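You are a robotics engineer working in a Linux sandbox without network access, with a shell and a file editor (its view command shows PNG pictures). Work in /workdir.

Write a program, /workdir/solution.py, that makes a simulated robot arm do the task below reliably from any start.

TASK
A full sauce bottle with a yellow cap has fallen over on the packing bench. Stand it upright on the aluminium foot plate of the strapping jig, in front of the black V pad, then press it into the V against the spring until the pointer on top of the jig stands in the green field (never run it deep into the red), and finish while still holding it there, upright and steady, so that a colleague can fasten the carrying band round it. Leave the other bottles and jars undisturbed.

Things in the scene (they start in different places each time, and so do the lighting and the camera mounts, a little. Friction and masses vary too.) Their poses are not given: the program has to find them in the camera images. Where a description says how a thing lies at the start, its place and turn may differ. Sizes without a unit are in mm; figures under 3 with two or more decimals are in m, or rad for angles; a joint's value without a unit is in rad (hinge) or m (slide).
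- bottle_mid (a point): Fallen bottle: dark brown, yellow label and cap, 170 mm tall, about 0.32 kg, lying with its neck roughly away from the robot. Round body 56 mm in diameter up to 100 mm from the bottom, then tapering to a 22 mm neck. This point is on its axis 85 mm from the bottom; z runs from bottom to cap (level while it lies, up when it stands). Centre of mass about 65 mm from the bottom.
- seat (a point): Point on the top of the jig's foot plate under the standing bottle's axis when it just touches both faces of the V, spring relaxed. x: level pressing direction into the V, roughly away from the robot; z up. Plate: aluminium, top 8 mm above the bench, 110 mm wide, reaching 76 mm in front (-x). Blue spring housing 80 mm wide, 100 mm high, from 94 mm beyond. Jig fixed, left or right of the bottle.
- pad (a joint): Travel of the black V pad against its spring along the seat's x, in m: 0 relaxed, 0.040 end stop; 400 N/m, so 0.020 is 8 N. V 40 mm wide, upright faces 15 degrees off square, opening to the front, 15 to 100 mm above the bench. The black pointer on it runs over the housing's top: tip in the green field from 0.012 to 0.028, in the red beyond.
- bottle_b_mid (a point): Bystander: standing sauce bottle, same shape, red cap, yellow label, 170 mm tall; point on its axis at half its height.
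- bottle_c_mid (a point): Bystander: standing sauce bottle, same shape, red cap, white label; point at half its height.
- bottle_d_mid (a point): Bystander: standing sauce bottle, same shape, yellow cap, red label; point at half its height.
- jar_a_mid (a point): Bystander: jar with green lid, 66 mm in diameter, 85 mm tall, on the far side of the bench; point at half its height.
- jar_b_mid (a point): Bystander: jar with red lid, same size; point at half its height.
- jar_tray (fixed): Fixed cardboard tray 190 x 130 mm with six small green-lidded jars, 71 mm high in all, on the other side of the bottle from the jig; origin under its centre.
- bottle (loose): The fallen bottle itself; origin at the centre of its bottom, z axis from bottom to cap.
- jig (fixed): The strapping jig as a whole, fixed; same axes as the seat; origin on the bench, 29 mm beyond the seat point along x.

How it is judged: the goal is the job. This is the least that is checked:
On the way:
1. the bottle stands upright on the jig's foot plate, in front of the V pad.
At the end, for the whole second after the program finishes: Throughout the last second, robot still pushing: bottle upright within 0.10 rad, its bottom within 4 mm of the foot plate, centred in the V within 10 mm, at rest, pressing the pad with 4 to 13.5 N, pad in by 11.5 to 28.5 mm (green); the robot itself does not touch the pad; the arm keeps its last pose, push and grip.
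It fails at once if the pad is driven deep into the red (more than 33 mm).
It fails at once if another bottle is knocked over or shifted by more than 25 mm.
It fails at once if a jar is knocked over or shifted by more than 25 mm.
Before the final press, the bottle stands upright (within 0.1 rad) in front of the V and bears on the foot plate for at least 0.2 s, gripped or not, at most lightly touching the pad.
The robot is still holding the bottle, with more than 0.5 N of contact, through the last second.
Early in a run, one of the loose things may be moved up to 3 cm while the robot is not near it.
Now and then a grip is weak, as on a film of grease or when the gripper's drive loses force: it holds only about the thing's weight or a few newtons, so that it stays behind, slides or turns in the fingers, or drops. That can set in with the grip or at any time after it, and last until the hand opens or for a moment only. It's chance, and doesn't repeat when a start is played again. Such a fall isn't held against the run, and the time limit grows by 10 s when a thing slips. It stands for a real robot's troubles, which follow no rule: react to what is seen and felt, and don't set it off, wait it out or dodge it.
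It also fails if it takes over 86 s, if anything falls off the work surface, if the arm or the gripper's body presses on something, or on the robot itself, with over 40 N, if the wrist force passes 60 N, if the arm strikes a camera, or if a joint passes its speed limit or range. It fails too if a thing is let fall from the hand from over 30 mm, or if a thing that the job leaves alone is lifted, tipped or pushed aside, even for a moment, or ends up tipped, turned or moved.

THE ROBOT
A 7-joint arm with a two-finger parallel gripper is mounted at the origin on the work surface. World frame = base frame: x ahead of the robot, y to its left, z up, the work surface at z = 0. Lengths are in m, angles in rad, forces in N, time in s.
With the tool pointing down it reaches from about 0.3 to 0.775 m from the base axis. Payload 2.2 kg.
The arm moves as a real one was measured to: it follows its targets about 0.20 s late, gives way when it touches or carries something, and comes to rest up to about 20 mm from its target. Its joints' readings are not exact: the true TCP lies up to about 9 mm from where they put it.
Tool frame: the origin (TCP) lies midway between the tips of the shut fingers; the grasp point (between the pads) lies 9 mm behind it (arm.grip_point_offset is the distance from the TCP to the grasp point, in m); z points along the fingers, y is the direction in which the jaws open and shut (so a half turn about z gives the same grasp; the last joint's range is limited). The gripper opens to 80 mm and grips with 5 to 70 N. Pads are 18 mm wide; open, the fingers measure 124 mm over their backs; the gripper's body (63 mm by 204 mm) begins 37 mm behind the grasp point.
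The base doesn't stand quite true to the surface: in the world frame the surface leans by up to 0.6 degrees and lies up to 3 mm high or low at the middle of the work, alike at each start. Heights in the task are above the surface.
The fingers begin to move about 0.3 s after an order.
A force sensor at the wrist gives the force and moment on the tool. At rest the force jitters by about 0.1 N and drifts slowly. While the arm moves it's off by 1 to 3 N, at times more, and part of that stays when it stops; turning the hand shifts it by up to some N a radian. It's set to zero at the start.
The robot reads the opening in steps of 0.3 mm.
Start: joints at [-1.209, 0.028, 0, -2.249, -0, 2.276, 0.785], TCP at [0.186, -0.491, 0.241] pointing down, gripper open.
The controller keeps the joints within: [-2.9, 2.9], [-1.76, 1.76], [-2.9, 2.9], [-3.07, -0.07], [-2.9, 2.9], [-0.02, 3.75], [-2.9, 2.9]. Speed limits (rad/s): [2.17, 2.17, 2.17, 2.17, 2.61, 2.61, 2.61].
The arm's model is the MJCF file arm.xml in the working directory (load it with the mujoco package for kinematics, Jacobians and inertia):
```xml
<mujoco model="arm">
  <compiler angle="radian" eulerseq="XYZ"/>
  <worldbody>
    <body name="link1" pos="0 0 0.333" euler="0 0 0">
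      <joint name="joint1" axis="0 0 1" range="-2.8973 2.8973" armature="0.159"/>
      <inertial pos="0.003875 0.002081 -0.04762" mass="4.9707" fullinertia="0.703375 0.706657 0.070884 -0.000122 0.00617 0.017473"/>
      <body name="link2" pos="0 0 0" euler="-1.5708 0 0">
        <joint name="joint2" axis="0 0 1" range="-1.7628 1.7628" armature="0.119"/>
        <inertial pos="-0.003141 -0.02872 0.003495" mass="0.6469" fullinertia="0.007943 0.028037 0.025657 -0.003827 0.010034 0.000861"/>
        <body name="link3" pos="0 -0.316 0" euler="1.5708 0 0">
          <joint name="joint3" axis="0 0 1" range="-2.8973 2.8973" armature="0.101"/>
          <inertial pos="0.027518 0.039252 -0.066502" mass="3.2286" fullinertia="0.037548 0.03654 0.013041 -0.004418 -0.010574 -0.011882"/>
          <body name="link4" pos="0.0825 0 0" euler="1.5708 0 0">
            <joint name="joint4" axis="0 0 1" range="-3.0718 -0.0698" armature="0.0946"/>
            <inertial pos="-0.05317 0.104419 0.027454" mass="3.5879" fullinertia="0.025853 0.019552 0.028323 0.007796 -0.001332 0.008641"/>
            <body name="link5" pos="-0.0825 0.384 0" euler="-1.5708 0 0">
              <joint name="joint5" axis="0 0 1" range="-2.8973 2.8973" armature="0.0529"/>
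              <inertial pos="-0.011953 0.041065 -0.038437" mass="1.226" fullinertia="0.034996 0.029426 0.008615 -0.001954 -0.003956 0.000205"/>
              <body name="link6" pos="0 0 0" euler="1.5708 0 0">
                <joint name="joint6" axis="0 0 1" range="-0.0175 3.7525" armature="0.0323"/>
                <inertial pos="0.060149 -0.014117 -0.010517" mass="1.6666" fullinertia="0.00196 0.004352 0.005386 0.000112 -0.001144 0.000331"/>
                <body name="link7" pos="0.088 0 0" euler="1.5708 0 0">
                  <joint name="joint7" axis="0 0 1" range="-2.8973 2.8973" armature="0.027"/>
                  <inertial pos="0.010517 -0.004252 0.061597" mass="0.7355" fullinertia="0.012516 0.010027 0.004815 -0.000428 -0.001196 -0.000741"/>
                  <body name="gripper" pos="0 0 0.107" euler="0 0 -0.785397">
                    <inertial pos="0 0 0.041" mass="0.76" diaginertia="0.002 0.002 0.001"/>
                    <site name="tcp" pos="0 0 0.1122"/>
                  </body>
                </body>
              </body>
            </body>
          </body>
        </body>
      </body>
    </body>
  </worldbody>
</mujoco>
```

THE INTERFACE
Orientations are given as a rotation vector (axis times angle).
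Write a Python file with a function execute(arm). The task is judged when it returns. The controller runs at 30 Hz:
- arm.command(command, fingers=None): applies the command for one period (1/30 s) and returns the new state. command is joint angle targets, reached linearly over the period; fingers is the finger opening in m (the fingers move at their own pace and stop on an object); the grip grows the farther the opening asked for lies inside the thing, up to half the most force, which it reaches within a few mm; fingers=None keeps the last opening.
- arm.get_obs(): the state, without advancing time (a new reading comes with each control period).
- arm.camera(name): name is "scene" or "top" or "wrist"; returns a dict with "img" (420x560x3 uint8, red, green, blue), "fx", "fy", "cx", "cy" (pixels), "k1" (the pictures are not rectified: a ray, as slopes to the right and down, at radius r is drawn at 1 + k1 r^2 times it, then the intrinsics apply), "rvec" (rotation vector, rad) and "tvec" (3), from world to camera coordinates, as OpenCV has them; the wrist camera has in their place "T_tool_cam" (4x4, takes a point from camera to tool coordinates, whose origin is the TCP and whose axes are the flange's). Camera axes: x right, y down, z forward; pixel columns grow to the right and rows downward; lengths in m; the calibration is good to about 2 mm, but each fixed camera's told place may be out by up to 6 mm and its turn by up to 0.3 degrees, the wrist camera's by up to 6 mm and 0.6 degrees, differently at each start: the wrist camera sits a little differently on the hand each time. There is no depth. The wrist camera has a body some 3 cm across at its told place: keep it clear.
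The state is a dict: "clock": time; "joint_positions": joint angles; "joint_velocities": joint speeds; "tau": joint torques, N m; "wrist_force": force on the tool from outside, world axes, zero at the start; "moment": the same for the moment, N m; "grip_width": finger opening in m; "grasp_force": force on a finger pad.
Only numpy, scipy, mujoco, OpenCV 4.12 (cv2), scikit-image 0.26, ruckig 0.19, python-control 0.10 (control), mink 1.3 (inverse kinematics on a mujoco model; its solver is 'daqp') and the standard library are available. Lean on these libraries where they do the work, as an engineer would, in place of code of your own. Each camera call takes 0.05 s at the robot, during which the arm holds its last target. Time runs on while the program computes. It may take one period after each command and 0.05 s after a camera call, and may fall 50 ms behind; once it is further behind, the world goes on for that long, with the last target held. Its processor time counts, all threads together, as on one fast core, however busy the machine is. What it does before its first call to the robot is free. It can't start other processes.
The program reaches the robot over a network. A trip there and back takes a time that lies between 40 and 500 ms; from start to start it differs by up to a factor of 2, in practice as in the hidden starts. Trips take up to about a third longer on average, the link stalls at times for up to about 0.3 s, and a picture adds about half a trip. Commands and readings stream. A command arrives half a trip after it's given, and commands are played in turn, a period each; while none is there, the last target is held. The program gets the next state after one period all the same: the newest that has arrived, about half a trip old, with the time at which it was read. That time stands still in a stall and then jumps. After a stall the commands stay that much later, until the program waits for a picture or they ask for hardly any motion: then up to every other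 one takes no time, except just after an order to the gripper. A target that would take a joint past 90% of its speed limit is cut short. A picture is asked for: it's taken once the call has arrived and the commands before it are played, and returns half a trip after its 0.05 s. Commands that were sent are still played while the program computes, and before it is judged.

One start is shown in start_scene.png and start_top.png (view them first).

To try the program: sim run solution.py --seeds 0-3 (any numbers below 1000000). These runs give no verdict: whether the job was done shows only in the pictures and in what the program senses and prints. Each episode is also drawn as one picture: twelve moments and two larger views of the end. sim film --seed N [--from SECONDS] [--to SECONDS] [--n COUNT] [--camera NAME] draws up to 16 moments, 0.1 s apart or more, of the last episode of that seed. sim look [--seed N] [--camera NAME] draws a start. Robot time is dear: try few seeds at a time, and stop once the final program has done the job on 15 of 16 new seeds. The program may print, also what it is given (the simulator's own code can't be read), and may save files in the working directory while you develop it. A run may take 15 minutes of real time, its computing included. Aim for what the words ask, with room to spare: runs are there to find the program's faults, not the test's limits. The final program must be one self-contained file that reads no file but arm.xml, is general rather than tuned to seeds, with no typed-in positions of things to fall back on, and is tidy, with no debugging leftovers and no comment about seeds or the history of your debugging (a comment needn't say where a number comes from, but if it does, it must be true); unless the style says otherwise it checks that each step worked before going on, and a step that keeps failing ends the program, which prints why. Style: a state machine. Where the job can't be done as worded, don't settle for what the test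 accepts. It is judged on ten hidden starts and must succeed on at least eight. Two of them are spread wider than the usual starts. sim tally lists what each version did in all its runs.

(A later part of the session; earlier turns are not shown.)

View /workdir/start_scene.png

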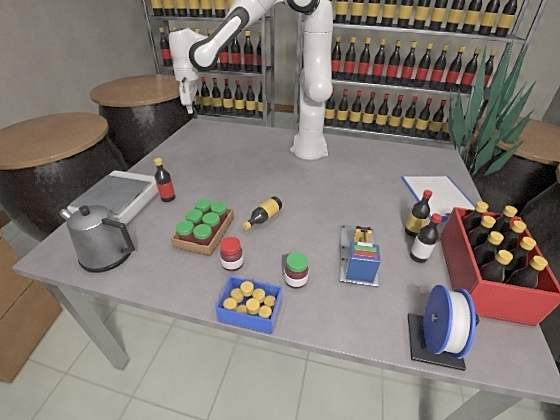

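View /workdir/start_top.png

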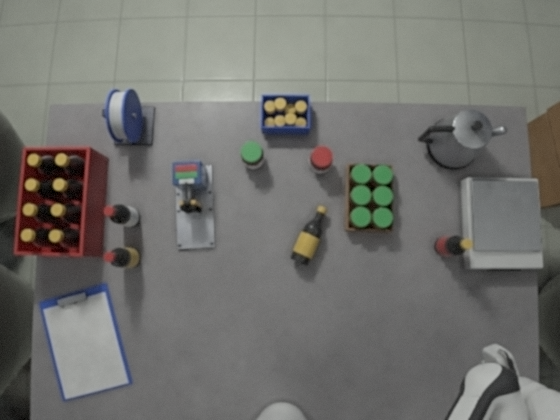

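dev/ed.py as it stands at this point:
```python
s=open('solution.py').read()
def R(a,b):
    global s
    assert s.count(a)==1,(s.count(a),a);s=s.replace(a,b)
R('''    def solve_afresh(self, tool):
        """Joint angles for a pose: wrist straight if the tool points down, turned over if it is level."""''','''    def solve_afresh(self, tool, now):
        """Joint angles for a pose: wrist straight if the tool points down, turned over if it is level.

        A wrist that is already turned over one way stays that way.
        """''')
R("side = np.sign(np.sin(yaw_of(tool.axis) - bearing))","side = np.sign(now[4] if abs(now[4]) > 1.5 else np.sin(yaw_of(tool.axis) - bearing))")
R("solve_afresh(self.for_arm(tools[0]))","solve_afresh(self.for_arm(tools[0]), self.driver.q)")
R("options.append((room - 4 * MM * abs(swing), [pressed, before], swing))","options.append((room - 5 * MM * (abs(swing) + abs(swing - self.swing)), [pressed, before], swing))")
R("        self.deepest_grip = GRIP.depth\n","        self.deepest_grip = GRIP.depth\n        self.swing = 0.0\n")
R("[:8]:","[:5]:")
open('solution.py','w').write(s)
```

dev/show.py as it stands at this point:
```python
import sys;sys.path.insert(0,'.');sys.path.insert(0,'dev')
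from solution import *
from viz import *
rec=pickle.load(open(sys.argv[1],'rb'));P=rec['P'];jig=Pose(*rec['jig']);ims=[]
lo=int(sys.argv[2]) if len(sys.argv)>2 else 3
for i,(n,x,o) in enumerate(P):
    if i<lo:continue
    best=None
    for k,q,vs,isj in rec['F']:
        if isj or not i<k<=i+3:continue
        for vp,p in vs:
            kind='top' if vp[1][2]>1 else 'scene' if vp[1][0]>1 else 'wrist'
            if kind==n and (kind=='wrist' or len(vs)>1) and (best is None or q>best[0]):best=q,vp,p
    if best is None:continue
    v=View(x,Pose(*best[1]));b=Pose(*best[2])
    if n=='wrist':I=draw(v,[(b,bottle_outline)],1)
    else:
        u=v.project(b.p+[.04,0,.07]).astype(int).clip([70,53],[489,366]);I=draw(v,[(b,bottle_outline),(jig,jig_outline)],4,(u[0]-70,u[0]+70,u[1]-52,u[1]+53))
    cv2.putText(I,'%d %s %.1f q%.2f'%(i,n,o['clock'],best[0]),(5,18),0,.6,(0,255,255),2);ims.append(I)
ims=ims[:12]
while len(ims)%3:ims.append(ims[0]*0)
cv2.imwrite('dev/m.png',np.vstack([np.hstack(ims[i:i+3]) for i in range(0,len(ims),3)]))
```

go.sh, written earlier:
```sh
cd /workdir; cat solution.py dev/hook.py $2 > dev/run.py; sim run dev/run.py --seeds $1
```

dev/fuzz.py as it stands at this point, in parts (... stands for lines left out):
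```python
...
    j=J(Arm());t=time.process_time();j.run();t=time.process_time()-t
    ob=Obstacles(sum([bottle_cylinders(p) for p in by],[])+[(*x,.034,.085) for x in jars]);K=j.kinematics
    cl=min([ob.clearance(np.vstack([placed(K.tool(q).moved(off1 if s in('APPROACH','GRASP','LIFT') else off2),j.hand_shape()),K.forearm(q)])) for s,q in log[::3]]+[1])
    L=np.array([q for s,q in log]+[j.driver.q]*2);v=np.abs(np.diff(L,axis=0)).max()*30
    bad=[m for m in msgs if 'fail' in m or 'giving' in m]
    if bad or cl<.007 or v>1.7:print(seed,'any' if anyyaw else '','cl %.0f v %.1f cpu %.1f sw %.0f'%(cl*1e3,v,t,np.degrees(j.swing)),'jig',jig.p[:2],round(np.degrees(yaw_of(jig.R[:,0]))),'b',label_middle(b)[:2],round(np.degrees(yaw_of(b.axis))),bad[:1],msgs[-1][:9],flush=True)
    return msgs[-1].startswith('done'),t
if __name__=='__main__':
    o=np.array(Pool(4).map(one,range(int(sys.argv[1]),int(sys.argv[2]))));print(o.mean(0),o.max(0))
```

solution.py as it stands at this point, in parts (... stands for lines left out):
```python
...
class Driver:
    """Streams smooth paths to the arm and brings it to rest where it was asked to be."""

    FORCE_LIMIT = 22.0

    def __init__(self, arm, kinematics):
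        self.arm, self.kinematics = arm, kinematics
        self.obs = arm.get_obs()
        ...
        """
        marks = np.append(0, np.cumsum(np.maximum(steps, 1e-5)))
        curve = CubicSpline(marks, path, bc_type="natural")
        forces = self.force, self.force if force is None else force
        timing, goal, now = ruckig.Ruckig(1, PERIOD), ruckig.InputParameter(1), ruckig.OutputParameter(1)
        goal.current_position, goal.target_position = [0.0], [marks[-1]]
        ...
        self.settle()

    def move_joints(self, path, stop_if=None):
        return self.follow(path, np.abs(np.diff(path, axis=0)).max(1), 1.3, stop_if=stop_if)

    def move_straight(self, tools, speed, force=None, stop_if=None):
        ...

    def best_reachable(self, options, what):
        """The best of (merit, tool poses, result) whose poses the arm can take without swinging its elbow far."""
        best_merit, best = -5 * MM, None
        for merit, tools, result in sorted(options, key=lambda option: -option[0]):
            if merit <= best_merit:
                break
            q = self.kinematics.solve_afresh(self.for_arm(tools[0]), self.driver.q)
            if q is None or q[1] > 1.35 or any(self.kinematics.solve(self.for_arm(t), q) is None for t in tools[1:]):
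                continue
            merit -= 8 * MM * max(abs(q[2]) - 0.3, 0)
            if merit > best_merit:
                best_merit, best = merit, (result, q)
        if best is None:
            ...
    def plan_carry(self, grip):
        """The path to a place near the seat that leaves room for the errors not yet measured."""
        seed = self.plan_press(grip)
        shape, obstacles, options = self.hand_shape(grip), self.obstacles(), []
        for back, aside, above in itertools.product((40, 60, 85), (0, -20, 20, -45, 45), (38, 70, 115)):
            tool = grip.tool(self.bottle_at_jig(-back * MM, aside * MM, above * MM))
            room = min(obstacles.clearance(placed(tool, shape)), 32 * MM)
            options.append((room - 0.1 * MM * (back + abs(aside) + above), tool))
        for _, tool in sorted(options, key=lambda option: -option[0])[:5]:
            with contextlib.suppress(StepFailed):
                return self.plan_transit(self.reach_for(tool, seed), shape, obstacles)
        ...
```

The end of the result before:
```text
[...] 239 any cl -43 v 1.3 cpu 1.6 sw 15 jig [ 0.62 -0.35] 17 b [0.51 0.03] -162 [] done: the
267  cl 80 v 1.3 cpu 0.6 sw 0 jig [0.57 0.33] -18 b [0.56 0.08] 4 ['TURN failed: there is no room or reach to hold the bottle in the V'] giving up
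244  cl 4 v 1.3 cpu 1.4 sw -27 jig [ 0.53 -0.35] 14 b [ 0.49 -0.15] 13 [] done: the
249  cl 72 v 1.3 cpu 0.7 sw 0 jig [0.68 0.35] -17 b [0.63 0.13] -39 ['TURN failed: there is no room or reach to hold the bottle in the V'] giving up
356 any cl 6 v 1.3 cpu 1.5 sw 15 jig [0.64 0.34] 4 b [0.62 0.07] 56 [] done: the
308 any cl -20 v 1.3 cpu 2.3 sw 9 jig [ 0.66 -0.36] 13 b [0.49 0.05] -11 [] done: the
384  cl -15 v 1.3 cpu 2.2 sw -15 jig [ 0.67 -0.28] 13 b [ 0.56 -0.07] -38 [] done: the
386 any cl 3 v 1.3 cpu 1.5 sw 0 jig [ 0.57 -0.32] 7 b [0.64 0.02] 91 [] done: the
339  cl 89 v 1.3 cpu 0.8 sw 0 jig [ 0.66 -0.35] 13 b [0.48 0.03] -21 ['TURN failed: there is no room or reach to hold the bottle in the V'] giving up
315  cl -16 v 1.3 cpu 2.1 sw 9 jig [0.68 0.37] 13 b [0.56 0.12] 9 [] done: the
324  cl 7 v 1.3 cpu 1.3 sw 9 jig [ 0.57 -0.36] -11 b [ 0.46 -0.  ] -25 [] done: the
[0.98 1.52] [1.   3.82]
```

```bash
cd /workdir; python - <<'E'
s=open('dev/fuzz.py').read()
s=s.replace("    L=np.array([q for","""    info=''
    if cl<.007 or 'giving' in msgs[-1]:
        w=min((ob.clearance(placed(K.tool(q).moved(off2),j.hand_shape())),ob.clearance(K.forearm(q)),s) for s,q in log[::3]);f=min((ob.clearance(K.forearm(q)),s) for s,q in log[::3])
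        info=f"hand {w[0]*1e3:.0f} {w[2]} arm {f[0]*1e3:.0f} {f[1]} by {min((jig.inverse().apply([*p,0])[:2]*1e3 for p in by),key=lambda v:abs(v[1])+max(abs(v[0]+80)-100,0)).round()}"
    L=np.array([q for""").replace("bad[:1],msgs[-1][:9]","[x[:22] for x in bad[:1]],info")
s=s.replace("range(int(sys.argv[1]),int(sys.argv[2]))","eval(sys.argv[1])")
open('dev/fuzz.py','w').write(s)
E
OMP_NUM_THREADS=1 OPENBLAS_NUM_THREADS=1 python dev/fuzz.py [54,33,86,12,14,42,68,180,156,184,116,226,284,239,267,244,249,356,308,384,386,339,315,324]
```

```text
86 any cl 6 v 1.3 cpu 1.4 sw 21 jig [0.53 0.28] -5 b [0.48 0.09] 165 [] hand 6 SET_DOWN arm 121 PRESS by [-103.  112.]
14 any cl 7 v 1.3 cpu 1.4 sw -24 jig [ 0.56 -0.3 ] 14 b [0.56 0.02] 94 [] hand 7 SET_DOWN arm 130 PRESS by [ -91. -114.]
54  cl -13 v 1.3 cpu 1.6 sw -3 jig [ 0.62 -0.33] -15 b [ 0.45 -0.07] 10 [] hand 1 SET_DOWN arm -13 PRESS by [-163.  -84.]
68 any cl -5 v 1.3 cpu 2.3 sw -12 jig [ 0.65 -0.29] 5 b [0.65 0.06] -133 [] hand -5 SET_DOWN arm 39 PRESS by [-177.  -54.]
42  cl 151 v 1.3 cpu 0.7 sw 0 jig [0.58 0.33] 8 b [0.51 0.11] 24 ['TURN failed: there is '] hand 152 LIFT arm 224 GRASP by [-133.   76.]
33  cl 57 v 1.3 cpu 0.7 sw 0 jig [0.6  0.35] -9 b [ 0.57 -0.05] 21 ['TURN failed: there is '] hand 61 APPROACH arm 222 GRASP by [-141.   -4.]
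180  cl 78 v 1.3 cpu 0.6 sw 0 jig [0.6  0.32] -18 b [0.46 0.1 ] 37 ['TURN failed: there is '] hand 82 APPROACH arm 221 GRASP by [-165.    6.]
156  cl 1 v 1.3 cpu 1.2 sw 27 jig [0.51 0.26] -11 b [ 0.47 -0.08] 25 [] hand 1 SET_DOWN arm 111 PRESS by [-118.   96.]
284 any cl 12 v 2.2 cpu 1.1 sw 21 jig [0.55 0.35] -12 b [ 0.42 -0.02] -131 [] 
12  cl -25 v 1.3 cpu 2.5 sw 21 jig [ 0.62 -0.36] 16 b [ 0.63 -0.14] 35 [] hand -12 SET_DOWN arm -25 PRESS by [-168.   26.]
184  cl 48 v 1.3 cpu 0.7 sw 0 jig [ 0.61 -0.34] 8 b [ 0.62 -0.08] -9 ['TURN failed: there is '] hand 48 GRASP arm 214 GRASP by [-142.  -79.]
116 any cl -42 v 1.3 cpu 2.2 sw 15 jig [ 0.66 -0.36] 17 b [0.52 0.03] -72 [] hand 20 SET_DOWN arm -42 SET_DOWN by [-252.   37.]
267  cl 80 v 1.3 cpu 0.7 sw 0 jig [0.57 0.33] -18 b [0.56 0.08] 4 ['TURN failed: there is '] hand 77 APPROACH arm 220 GRASP by [-150.   -1.]
249  cl 72 v 1.3 cpu 0.7 sw 0 jig [0.68 0.35] -17 b [0.63 0.13] -39 ['TURN failed: there is '] hand 69 APPROACH arm 200 GRASP by [-147.   25.]
239 any cl -43 v 1.3 cpu 1.8 sw 15 jig [ 0.62 -0.35] 17 b [0.51 0.03] -162 [] hand 13 SET_DOWN arm -43 PRESS by [-201.   43.]
244  cl 4 v 1.3 cpu 1.3 sw -27 jig [ 0.53 -0.35] 14 b [ 0.49 -0.15] 13 [] hand 4 SET_DOWN arm 126 PRESS by [-117. -100.]
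226  cl 6 v 1.3 cpu 1.5 sw 24 jig [0.51 0.34] -9 b [0.59 0.15] -9 [] hand 6 SET_DOWN arm 133 PRESS by [-92. 114.]
356 any cl 6 v 1.3 cpu 1.6 sw 15 jig [0.64 0.34] 4 b [0.62 0.07] 56 [] hand 9 GRASP arm 68 SET_DOWN by [-212.   94.]
308 any cl -20 v 1.3 cpu 2.2 sw 9 jig [ 0.66 -0.36] 13 b [0.49 0.05] -11 [] hand 19 SET_DOWN arm -20 SET_DOWN by [-250.   59.]
386 any cl 3 v 1.3 cpu 1.6 sw 0 jig [ 0.57 -0.32] 7 b [0.64 0.02] 91 [] hand 3 SET_DOWN arm 34 PRESS by [-162.  -89.]
315  cl -16 v 1.3 cpu 2.4 sw 9 jig [0.68 0.37] 13 b [0.56 0.12] 9 [] hand -5 SET_DOWN arm -16 PRESS by [-165.   59.]
339  cl 89 v 1.3 cpu 0.7 sw 0 jig [ 0.66 -0.35] 13 b [0.48 0.03] -21 ['TURN failed: there is '] hand 88 APPROACH arm 250 APPROACH by [-163.   -4.]
324  cl 7 v 1.3 cpu 1.4 sw 9 jig [ 0.57 -0.36] -11 b [ 0.46 -0.  ] -25 [] hand 7 SET_DOWN arm 51 PRESS by [-145. -120.]
384  cl -15 v 1.3 cpu 2.4 sw -15 jig [ 0.67 -0.28] 13 b [ 0.56 -0.07] -38 [] hand -15 SET_DOWN arm 42 PRESS by [-165.  -44.]
[0.71 1.46] [1.   2.54]
```

```bash
cd /workdir; cat > dev/ed.py <<'E'
s=open('solution.py').read()
def R(a,b):
    global s
    assert s.count(a)==1,(s.count(a),a);s=s.replace(a,b)
R("""        best_merit, best = -5 * MM, None
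""","""        obstacles, best_merit, best = self.obstacles(), -5 * MM, None
""")
R("""            merit -= 8 * MM * max(abs(q[2]) - 0.3, 0)
""","""            merit = min(merit, obstacles.clearance(self.kinematics.forearm(q))) - 8 * MM * max(abs(q[2]) - 0.3, 0)
""")
R("""            room = min(obstacles.clearance(placed(tool, shape)), 32 * MM)
            options.append((room - 0.1 * MM * (back + abs(aside) + above), tool))
""","""            way_down = [obstacles.clearance(placed(tool.moved(share * (low.p - tool.p)), shape))
                        for share in (0, 0.3, 0.6, 0.85)]
            room = min(way_down[0], 32 * MM) + 2 * min(*way_down, 12 * MM)
            options.append((room - 0.1 * MM * (back + abs(aside) + above), tool))
""")
R("""        shape, obstacles, options = self.hand_shape(grip), self.obstacles(), []
""","""        shape, obstacles, options = self.hand_shape(grip), self.obstacles(), []
        low = grip.tool(self.bottle_at_jig(-self.STANDOFF, above=10 * MM))
""")
R("""        forces = self.force,""","""        speed = min(speed, self.JOINT_SPEED / max(np.abs(curve(np.linspace(0, marks[-1], 200), 1)).max(), 1e-6))
        forces = self.force,""")
R("    FORCE_LIMIT = 22.0\n","    FORCE_LIMIT = 22.0\n    JOINT_SPEED = 1.4\n")
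R(".max(1), 1.3, stop_if",".max(1), self.JOINT_SPEED, stop_if=stop_if)#X".replace("=stop_if)#X",""))
open('solution.py','w').write(s)
E
python dev/ed.py; grep -n "JOINT_SPEED" solution.py; OMP_NUM_THREADS=1 OPENBLAS_NUM_THREADS=1 python dev/fuzz.py [54,33,86,12,14,42,68,180,156,184,116,226,284,239,267,244,249,356,308,384,386,339,315,324]
cat > dev/inj_drop.py <<'E'
_n={'t':None}
def inject(job,f):
    if getattr(job,'state','')=='TURN' and _n['t'] is None and abs(job.driver.q[4])>1.0:_n['t']=0
    if _n['t'] is not None:
        _n['t']+=1
        if _n['t']<12:return .066
    return f
E
cat > dev/inj_slide.py <<'E'
_n={'t':None}
def inject(job,f):
    if getattr(job,'state','')=='TURN' and _n['t'] is None and job.driver.tool.then(GRIP.pose).axis[2]>.99:_n['t']=0
    if _n['t'] is not None:
        _n['t']+=1
        if _n['t']<6:return .058
    return f
E
sh dev/go.sh 5 | cut -c1-200;  sh dev/go.sh 3 dev/inj_drop.py| cut -c1-200; sh dev/go.sh 7 dev/inj_slide.py| cut -c1-200
```

```text
695:    JOINT_SPEED = 1.4
770:        speed = min(speed, self.JOINT_SPEED / max(np.abs(curve(np.linspace(0, marks[-1], 200), 1)).max(), 1e-6))
801:        return self.follow(path, np.abs(np.diff(path, axis=0)).max(1), self.JOINT_SPEED, stop_if=stop_if)
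14 any cl 7 v 1.4 cpu 1.8 sw -24 jig [ 0.56 -0.3 ] 14 b [0.56 0.02] 94 [] hand 7 SET_DOWN arm 130 PRESS by [ -91. -114.]
86 any cl 6 v 1.4 cpu 1.8 sw 21 jig [0.53 0.28] -5 b [0.48 0.09] 165 [] hand 6 SET_DOWN arm 121 PRESS by [-103.  112.]
54  cl -13 v 1.4 cpu 2.1 sw -3 jig [ 0.62 -0.33] -15 b [ 0.45 -0.07] 10 [] hand 1 SET_DOWN arm -13 PRESS by [-163.  -84.]
42  cl 154 v 1.4 cpu 0.8 sw 0 jig [0.58 0.33] 8 b [0.51 0.11] 24 ['TURN failed: there is '] hand 152 LIFT arm 224 GRASP by [-133.   76.]
68 any cl 5 v 1.4 cpu 3.0 sw -12 jig [ 0.65 -0.29] 5 b [0.65 0.06] -133 [] hand 5 ALIGN arm 39 PRESS by [-177.  -54.]
33  cl 56 v 1.4 cpu 0.7 sw 0 jig [0.6  0.35] -9 b [ 0.57 -0.05] 21 ['TURN failed: there is '] hand 59 APPROACH arm 222 GRASP by [-141.   -4.]
12  cl 29 v 1.4 cpu 1.1 sw 0 jig [ 0.62 -0.36] 16 b [ 0.63 -0.14] 35 ['TURN failed: there is '] hand 33 GRASP arm 199 GRASP by [-168.   26.]
180  cl 82 v 1.4 cpu 0.7 sw 0 jig [0.6  0.32] -18 b [0.46 0.1 ] 37 ['TURN failed: there is '] hand 81 APPROACH arm 221 GRASP by [-165.    6.]
267  cl 80 v 1.4 cpu 0.8 sw 0 jig [0.57 0.33] -18 b [0.56 0.08] 4 ['TURN failed: there is '] hand 77 APPROACH arm 220 GRASP by [-150.   -1.]
156  cl 1 v 1.4 cpu 1.7 sw 27 jig [0.51 0.26] -11 b [ 0.47 -0.08] 25 [] hand 1 SET_DOWN arm 111 PRESS by [-118.   96.]
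184  cl 48 v 1.4 cpu 0.8 sw 0 jig [ 0.61 -0.34] 8 b [ 0.62 -0.08] -9 ['TURN failed: there is '] hand 48 GRASP arm 214 GRASP by [-142.  -79.]
239 any cl 68 v 1.4 cpu 1.2 sw 0 jig [ 0.62 -0.35] 17 b [0.51 0.03] -162 ['TURN failed: there is '] hand 70 APPROACH arm 238 APPROACH by [-201.   43.]
249  cl 74 v 1.4 cpu 0.8 sw 0 jig [0.68 0.35] -17 b [0.63 0.13] -39 ['TURN failed: there is '] hand 72 APPROACH arm 200 GRASP by [-147.   25.]
244  cl 4 v 1.4 cpu 1.7 sw -27 jig [ 0.53 -0.35] 14 b [ 0.49 -0.15] 13 [] hand 4 SET_DOWN arm 126 PRESS by [-117. -100.]
226  cl 6 v 1.4 cpu 2.0 sw 24 jig [0.51 0.34] -9 b [0.59 0.15] -9 [] hand 6 SET_DOWN arm 133 PRESS by [-92. 114.]
386 any cl 3 v 1.4 cpu 1.7 sw 0 jig [ 0.57 -0.32] 7 b [0.64 0.02] 91 [] hand 3 SET_DOWN arm 34 PRESS by [-162.  -89.]
356 any cl 6 v 1.4 cpu 1.8 sw 15 jig [0.64 0.34] 4 b [0.62 0.07] 56 [] hand 9 GRASP arm 68 SET_DOWN by [-212.   94.]
308 any cl -29 v 1.4 cpu 2.6 sw 3 jig [ 0.66 -0.36] 13 b [0.49 0.05] -11 [] hand -2 SET_DOWN arm -29 SET_DOWN by [-250.   59.]
339  cl 92 v 1.4 cpu 0.7 sw 0 jig [ 0.66 -0.35] 13 b [0.48 0.03] -21 ['TURN failed: there is '] hand 90 APPROACH arm 251 APPROACH by [-163.   -4.]
315  cl -16 v 1.4 cpu 2.8 sw 9 jig [0.68 0.37] 13 b [0.56 0.12] 9 [] hand -5 SET_DOWN arm -16 PRESS by [-165.   59.]
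384  cl -5 v 1.4 cpu 2.5 sw -15 jig [ 0.67 -0.28] 13 b [ 0.56 -0.07] -38 [] hand -5 SET_DOWN arm 42 PRESS by [-165.  -44.]
324  cl 7 v 1.4 cpu 1.7 sw 9 jig [ 0.57 -0.36] -11 b [ 0.46 -0.  ] -25 [] hand 7 SET_DOWN arm 51 PRESS by [-145. -120.]
[0.62 1.58] [1. 3.]
seed 5: ran (30.17 s, 1.3 s of it while the program computed)
  peaks (forces smoothed over 0.04 s; joint_speed as a share of its limit): {'wrist_N': 9.35, 'joint_speed': 0.64}
  printed:
      0.0 s  SURVEY
      0.9 s  APPROACH  | grip [68.0, 7.0, 34.9] off [0.0, 0.0, 0.0] err [0.0, -0.0, 0.0] F [-0.0, -0.0, 0.0] w 80.5 gf 0 Q [0.5, 0.29, 0.29, 0.36]
      4.3 s  INSPECT  | grip [54.0, 7.0, 34.9] off [0.0, 0.0, 0.0] err [-0.6, -2.4, -1.4] F [-0.5, -0.9, 0.0] w 74.0 gf 0 Q []
      5.5 s  GRASP  | grip [68.0, 7.0, 34.9] off [-6.0, 9.2, -1.2] err [-0.6, -2.4, -1.4] F [-0.4, -0.9, -0.1] w 74.0 gf 0 Q [0.43, 0.51, 1.0, 1.0]
     10.0 s  LIFT  | grip [68.0, 7.0, 34.9] off [-6.0, 9.2, -1.2] err [-0.3, 0.6, 0.9] F [-0.9, -0.8, 0.5] w 55.0 gf 35 Q []
     12.5 s  TURN  | grip [67.9, 9.0, 64.1] off [-6.0, 9.2, -1.2] err [-1.0, 0.1, -0.2] F [-0.6, -1.0, -3.1] w 55.0 gf 35 Q [0.33, 0.44, 0.44, 0.51]
     17.8 s  ALIGN  | grip [67.9, 9.0, 64.1] off [-6.0, 9.2, -1.2] err [0.2, 1.6, -1.4] F [-1.7, -0.3, -6.7] w 55.0 gf 35 jig [-75.9, 272.7, 20.4] sw -15 Q []
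     19.2 s  SET_DOWN  | grip [68.2, 9.0, 70.0] off [-2.2, 1.6, 1.0] err [0.2, 1.6, -1.4] F [-1.8, -0.2, -6.7] w 55.0 gf 35 jig [-34.9, 14.6, 38.5] sw -12 Q [0.33, 0.44, 0.44, 0.5]
     22.5 s  CHECK_STANDING  | grip [68.2, 9.0, 70.0] off [-2.2, 1.6, 1.0] err [-0.5, 1.8, 3.0] F [-2.6, 0.1, -1.9] w 55.0 gf 35 jig [-34.9, 14.6, 38.5] sw -12 Q []
     23.7 s  PRESS  | grip [68.0, 10.0, 60.3] off [-0.9, 1.5, 0.4] err [-0.5, 1.8, 3.0] F [-2.6, 0.1, -1.9] w 55.0 gf 35 jig [-15.8, 2.0, 2.6] sw -12 Q [1.0, 0.61]
     27.4 s  VERIFY  | grip [68.0, 10.0, 60.3] off [-0.9, 1.5, 0.4] err [0.4, 2.1, 3.3] F [-11.1, 0.7, -2.2] w 55.0 gf 35 jig [-15.8, 2.0, 2.6] sw -12 Q []
     28.7 s  pad in by 21.5 mm (pointer [18.5 22. ], bottle 21.0), push 9.4 N, support 4.5 N, 1.0 mm off centre, 2.0 mm up, tilt 0.003 rad
     28.7 s  done: the bottle is held in the V with the pointer in the green field grip [68.1, 10.8, 57.0] Q [1.0, 0.6]
    dev/r_615_-303.pkl delay 0.40828571428571436
seed 5 drawn, picture: /workdir/pics/film_20_5.png
1 run
seed 3: ran (49.7 s, 1.57 s of it while the program computed)
  peaks (forces smoothed over 0.04 s; joint_speed as a share of its limit): {'wrist_N': 9.44, 'joint_speed': 0.68}
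  printed:
      0.0 s  SURVEY
      1.0 s  APPROACH  | grip [68.0, 7.0, 34.9] off [0.0, 0.0, 0.0] err [0.0, -0.0, 0.0] F [0.0, -0.1, -0.1] w 80.5 gf 0 Q [0.75, 0.17, 0.2, 0.24]
      3.3 s  INSPECT  | grip [68.0, 7.0, 34.9] off [0.0, 0.0, 0.0] err [2.0, 0.2, -1.2] F [-0.7, -0.1, -0.2] w 74.0 gf 0 Q []
      4.6 s  GRASP  | grip [68.0, 7.0, 34.9] off [-1.2, 3.6, -1.2] err [2.0, 0.2, -1.2] F [-0.9, -0.1, -0.2] w 74.0 gf 0 Q [0.21, 0.25, 0.99, 0.99]
      8.2 s  LIFT  | grip [68.0, 7.0, 34.9] off [-1.2, 3.6, -1.2] err [1.4, -0.4, 0.3] F [-0.8, 0.0, -0.6] w 55.0 gf 35 Q []
     10.8 s  TURN  | grip [68.1, 8.7, 62.2] off [-1.2, 3.6, -1.2] err [-0.7, -1.0, -0.5] F [-0.7, 0.0, -4.0] w 55.0 gf 35 Q [0.76, 0.16, 0.19, 0.24]
     14.9 s  the bottle has dropped
     14.9 s  RELEASE  | grip [68.1, 8.7, 62.2] off [-1.2, 3.6, -1.2] err [-0.1, -2.8, 5.1] F [-0.5, -0.1, -0.5] w 0.5 gf 0 Q []
     18.2 s  LOCATE  | grip [68.1, 8.7, 62.2] off [-1.2, 3.6, -1.2] err [-1.5, 0.1, -1.8] F [-0.2, -0.2, -0.4] w 74.0 gf 0 Q []
     19.0 s  APPROACH  | grip [68.1, 8.7, 62.2] off [-1.2, 3.6, -1.2] err [-1.5, 0.2, -1.8] F [-0.2, -0.2, -0.4] w 74.0 gf 0 jig [-35.5, 157.5, 20.0] sw -3 Q [0.56, 0.57, 0.97, 0.56]
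     22.7 s  INSPECT  | grip [68.0, 7.0, 34.9] off [-1.2, 3.6, -1.2] err [-0.0, -2.6, 1.0] F [-0.9, -0.3, -0.1] w 74.0 gf 0 Q []
     23.1 s  GRASP  | grip [68.0, 7.0, 34.9] off [0.4, 5.3, -1.6] err [-0.0, -2.6, 1.0] F [-0.9, -0.2, -0.2] w 74.0 gf 0 Q [0.9, 0.9]
     27.5 s  LIFT  | grip [68.0, 7.0, 34.9] off [0.4, 5.3, -1.6] err [1.2, -0.2, 0.6] F [-0.8, -0.1, 0.3] w 55.2 gf 35 Q []
     30.1 s  TURN  | grip [65.5, 9.3, 50.0] off [0.4, 5.3, -1.6] err [-1.2, -0.6, -1.5] F [-0.9, -0.3, -3.8] w 55.2 gf 35 Q [0.76, 0.17, 0.2, 0.24]
     34.7 s  ALIGN  | grip [65.5, 9.3, 50.0] off [0.4, 5.3, -1.6] err [-0.5, -0.8, -0.9] F [-0.2, -0.0, -4.4] w 55.2 gf 35 jig [-34.7, 156.7, 20.8] sw -3 Q []
     36.1 s  SET_DOWN  | grip [65.2, 9.6, 55.0] off [1.5, -5.4, -3.9] err [-0.4, -0.8, -0.8] F [-0.3, 0.2, -4.4] w 55.2 gf 35 jig [-40.4, -11.4, 35.3] sw -3 Q [0.76, 0.17, 0.2, 0.23]
     39.5 s  CHECK_STANDING  | grip [65.2, 9.6, 55.0] off [1.5, -5.4, -3.9] err [-1.3, 0.8, -0.1] F [-0.9, 0.5, -1.0] w 55.2 gf 35 jig [-40.4, -11.4, 35.3] sw -3 Q []
     40.7 s  PRESS  | grip [65.6, 10.1, 50.9] off [2.3, -5.8, -3.9] err [-1.3, 0.8, -0.1] F [-0.9, 0.5, -0.9] w 55.2 gf 35 jig [-16.8, 0.5, -0.4] sw -3 Q [0.97, 0.66]
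     44.4 s  VERIFY  | grip [65.6, 10.1, 50.9] off [2.3, -5.8, -3.9] err [-1.9, 0.1, 0.4] F [-9.9, 0.1, -1.1] w 55.2 gf 35 jig [-16.8, 0.5, -0.4] sw -3 Q []
     45.7 s  pad in by 23.7 mm (pointer [21. 24.], bottle 23.4), push 9.7 N, support 3.3 N, 1.1 mm off centre, 1.1 mm up, tilt 0.006 rad
     45.7 s  PRESS  | grip [65.4, 9.2, 61.8] off [3.7, -4.2, -3.0] err [-1.9, 0.1, 0.4] F [-9.9, 0.0, -1.1] w 55.2 gf 35 jig [23.4, 1.1, 1.1] sw -3 Q [1.0, 0.63]
     46.9 s  VERIFY  | grip [65.4, 9.2, 61.8] off [3.7, -4.2, -3.0] err [0.9, 1.3, 0.3] F [-7.8, -0.4, -1.6] w 55.2 gf 35 jig [23.4, 1.1, 1.1] sw -3 Q []
     48.2 s  pad in by 21.7 mm (pointer [20.5 23. ], bottle 23.7), push 7.6 N, support 2.7 N, 1.3 mm off centre, 0.9 mm up, tilt 0.011 rad
     48.2 s  done: the bottle is held in the V with the pointer in the green field grip [65.4, 9.0, 64.1] Q [1.0, 0.62]
    dev/r_603_-334.pkl delay 0.4202142857142857
seed 3 drawn, picture: /workdir/pics/film_21_3.png
1 run
seed 7: ran (36.68 s, 1.39 s of it while the program computed)
  peaks (forces smoothed over 0.04 s; joint_speed as a share of its limit): {'wrist_N': 8.34, 'joint_speed': 0.67}
  printed:
      0.0 s  SURVEY
      1.2 s  APPROACH  | grip [68.0, 7.0, 34.9] off [0.0, 0.0, 0.0] err [0.0, -0.0, 0.0] F [0.1, -0.0, 0.0] w 80.5 gf 0 Q [0.79, 0.34, 0.35, 0.43]
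      3.9 s  INSPECT  | grip [68.0, 7.0, 34.9] off [0.0, 0.0, 0.0] err [0.6, 1.9, -1.7] F [-1.2, 0.5, -0.2] w 74.0 gf 0 Q []
      5.3 s  GRASP  | grip [68.0, 7.0, 34.9] off [-5.2, 2.2, -2.8] err [0.6, 1.9, -1.7] F [-1.2, 0.4, -0.2] w 74.0 gf 0 Q [0.36, 0.42, 0.99, 0.99]
      9.0 s  LIFT  | grip [68.0, 7.0, 34.9] off [-5.2, 2.2, -2.8] err [1.5, -0.6, 0.3] F [-1.1, 0.7, -0.1] w 55.0 gf 35 Q []
     11.9 s  TURN  | grip [68.6, 9.0, 61.3] off [-5.2, 2.2, -2.8] err [0.1, -0.8, 1.4] F [-0.9, 0.6, -2.8] w 55.0 gf 35 Q [0.77, 0.37, 0.37, 0.43]
     16.5 s  ALIGN  | grip [68.6, 9.0, 61.3] off [-5.2, 2.2, -2.8] err [2.0, -1.0, 0.6] F [-1.6, 0.7, -3.1] w 54.4 gf 35 jig [-124.9, 262.9, 20.5] sw 0 Q []
     17.8 s  CHECK_STANDING  | grip [104.4, 18.8, 45.0] off [2.6, -2.2, -3.7] err [2.0, -1.0, 0.6] F [-1.7, 0.6, -3.1] w 54.4 gf 35 jig [-40.5, -4.8, 2.3] sw 0 Q [0.79, 0.35, 0.35, 0.43]
     19.7 s  the bottle needs a fresh grip
     19.7 s  RELEASE  | grip [106.8, 15.7, 17.0] off [-1.2, -1.8, -1.2] err [2.0, -0.9, 0.6] F [-1.7, 0.6, -3.2] w 54.4 gf 35 jig [-43.8, -5.1, 2.3] sw 0 Q [0.89, 0.71]
     22.6 s  APPROACH  | grip [106.8, 15.7, 17.0] off [-1.2, -1.8, -1.2] err [-1.6, 0.6, -1.7] F [-1.5, 0.6, -0.8] w 74.0 gf 0 jig [-43.8, -5.1, 2.3] sw 0 Q []
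     24.0 s  INSPECT  | grip [68.0, 7.0, 34.9] off [-1.2, -1.8, -1.2] err [-0.5, -0.6, -3.0] F [-1.5, 0.7, -1.2] w 74.0 gf 0 jig [-43.8, -5.1, 2.3] sw 0 Q []
     24.5 s  GRASP  | grip [68.0, 7.0, 34.9] off [-6.5, -3.7, -0.6] err [-0.4, -0.6, -2.9] F [-1.7, 0.6, -1.2] w 74.0 gf 0 jig [-43.8, -5.1, 2.3] sw 0 Q [0.89, 0.89, 0.89, 0.9]
     27.6 s  CHECK_STANDING  | grip [68.0, 7.0, 34.9] off [-6.5, -3.7, -0.6] err [-0.1, 0.2, -1.4] F [-1.8, 0.6, -1.0] w 55.5 gf 35 jig [-43.8, -5.1, 2.3] sw 0 Q []
     29.1 s  PRESS  | grip [66.1, 7.0, 59.7] off [-0.8, -3.0, -1.3] err [-0.1, 0.2, -1.4] F [-1.8, 0.6, -0.9] w 55.5 gf 35 jig [-37.3, -3.3, 2.3] sw 0 Q [1.0, 0.73]
     33.6 s  VERIFY  | grip [66.1, 7.0, 59.7] off [-0.8, -3.0, -1.3] err [0.3, 0.2, -0.9] F [-9.8, 1.7, -1.0] w 55.5 gf 35 jig [-37.3, -3.3, 2.3] sw 0 Q []
     35.1 s  pad in by 20.9 mm (pointer [18.5 21. ], bottle 23.4), push 8.3 N, support 3.0 N, 0.8 mm off centre, 1.9 mm up, tilt 0.026 rad
     35.1 s  done: the bottle is held in the V with the pointer in the green field grip [66.1, 7.0, 59.2] Q [1.0, 0.65]
    dev/r_534_-237.pkl delay 0.48571428571428565
seed 7 drawn, picture: /workdir/pics/film_22_7.png
1 run
```

View /workdir/pics/film_21_3.png

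View /workdir/pics/film_20_5.png

```bash
cd /workdir; python dev/show.py dev/r_534_-237.pkl 7
```

View /workdir/dev/m.png

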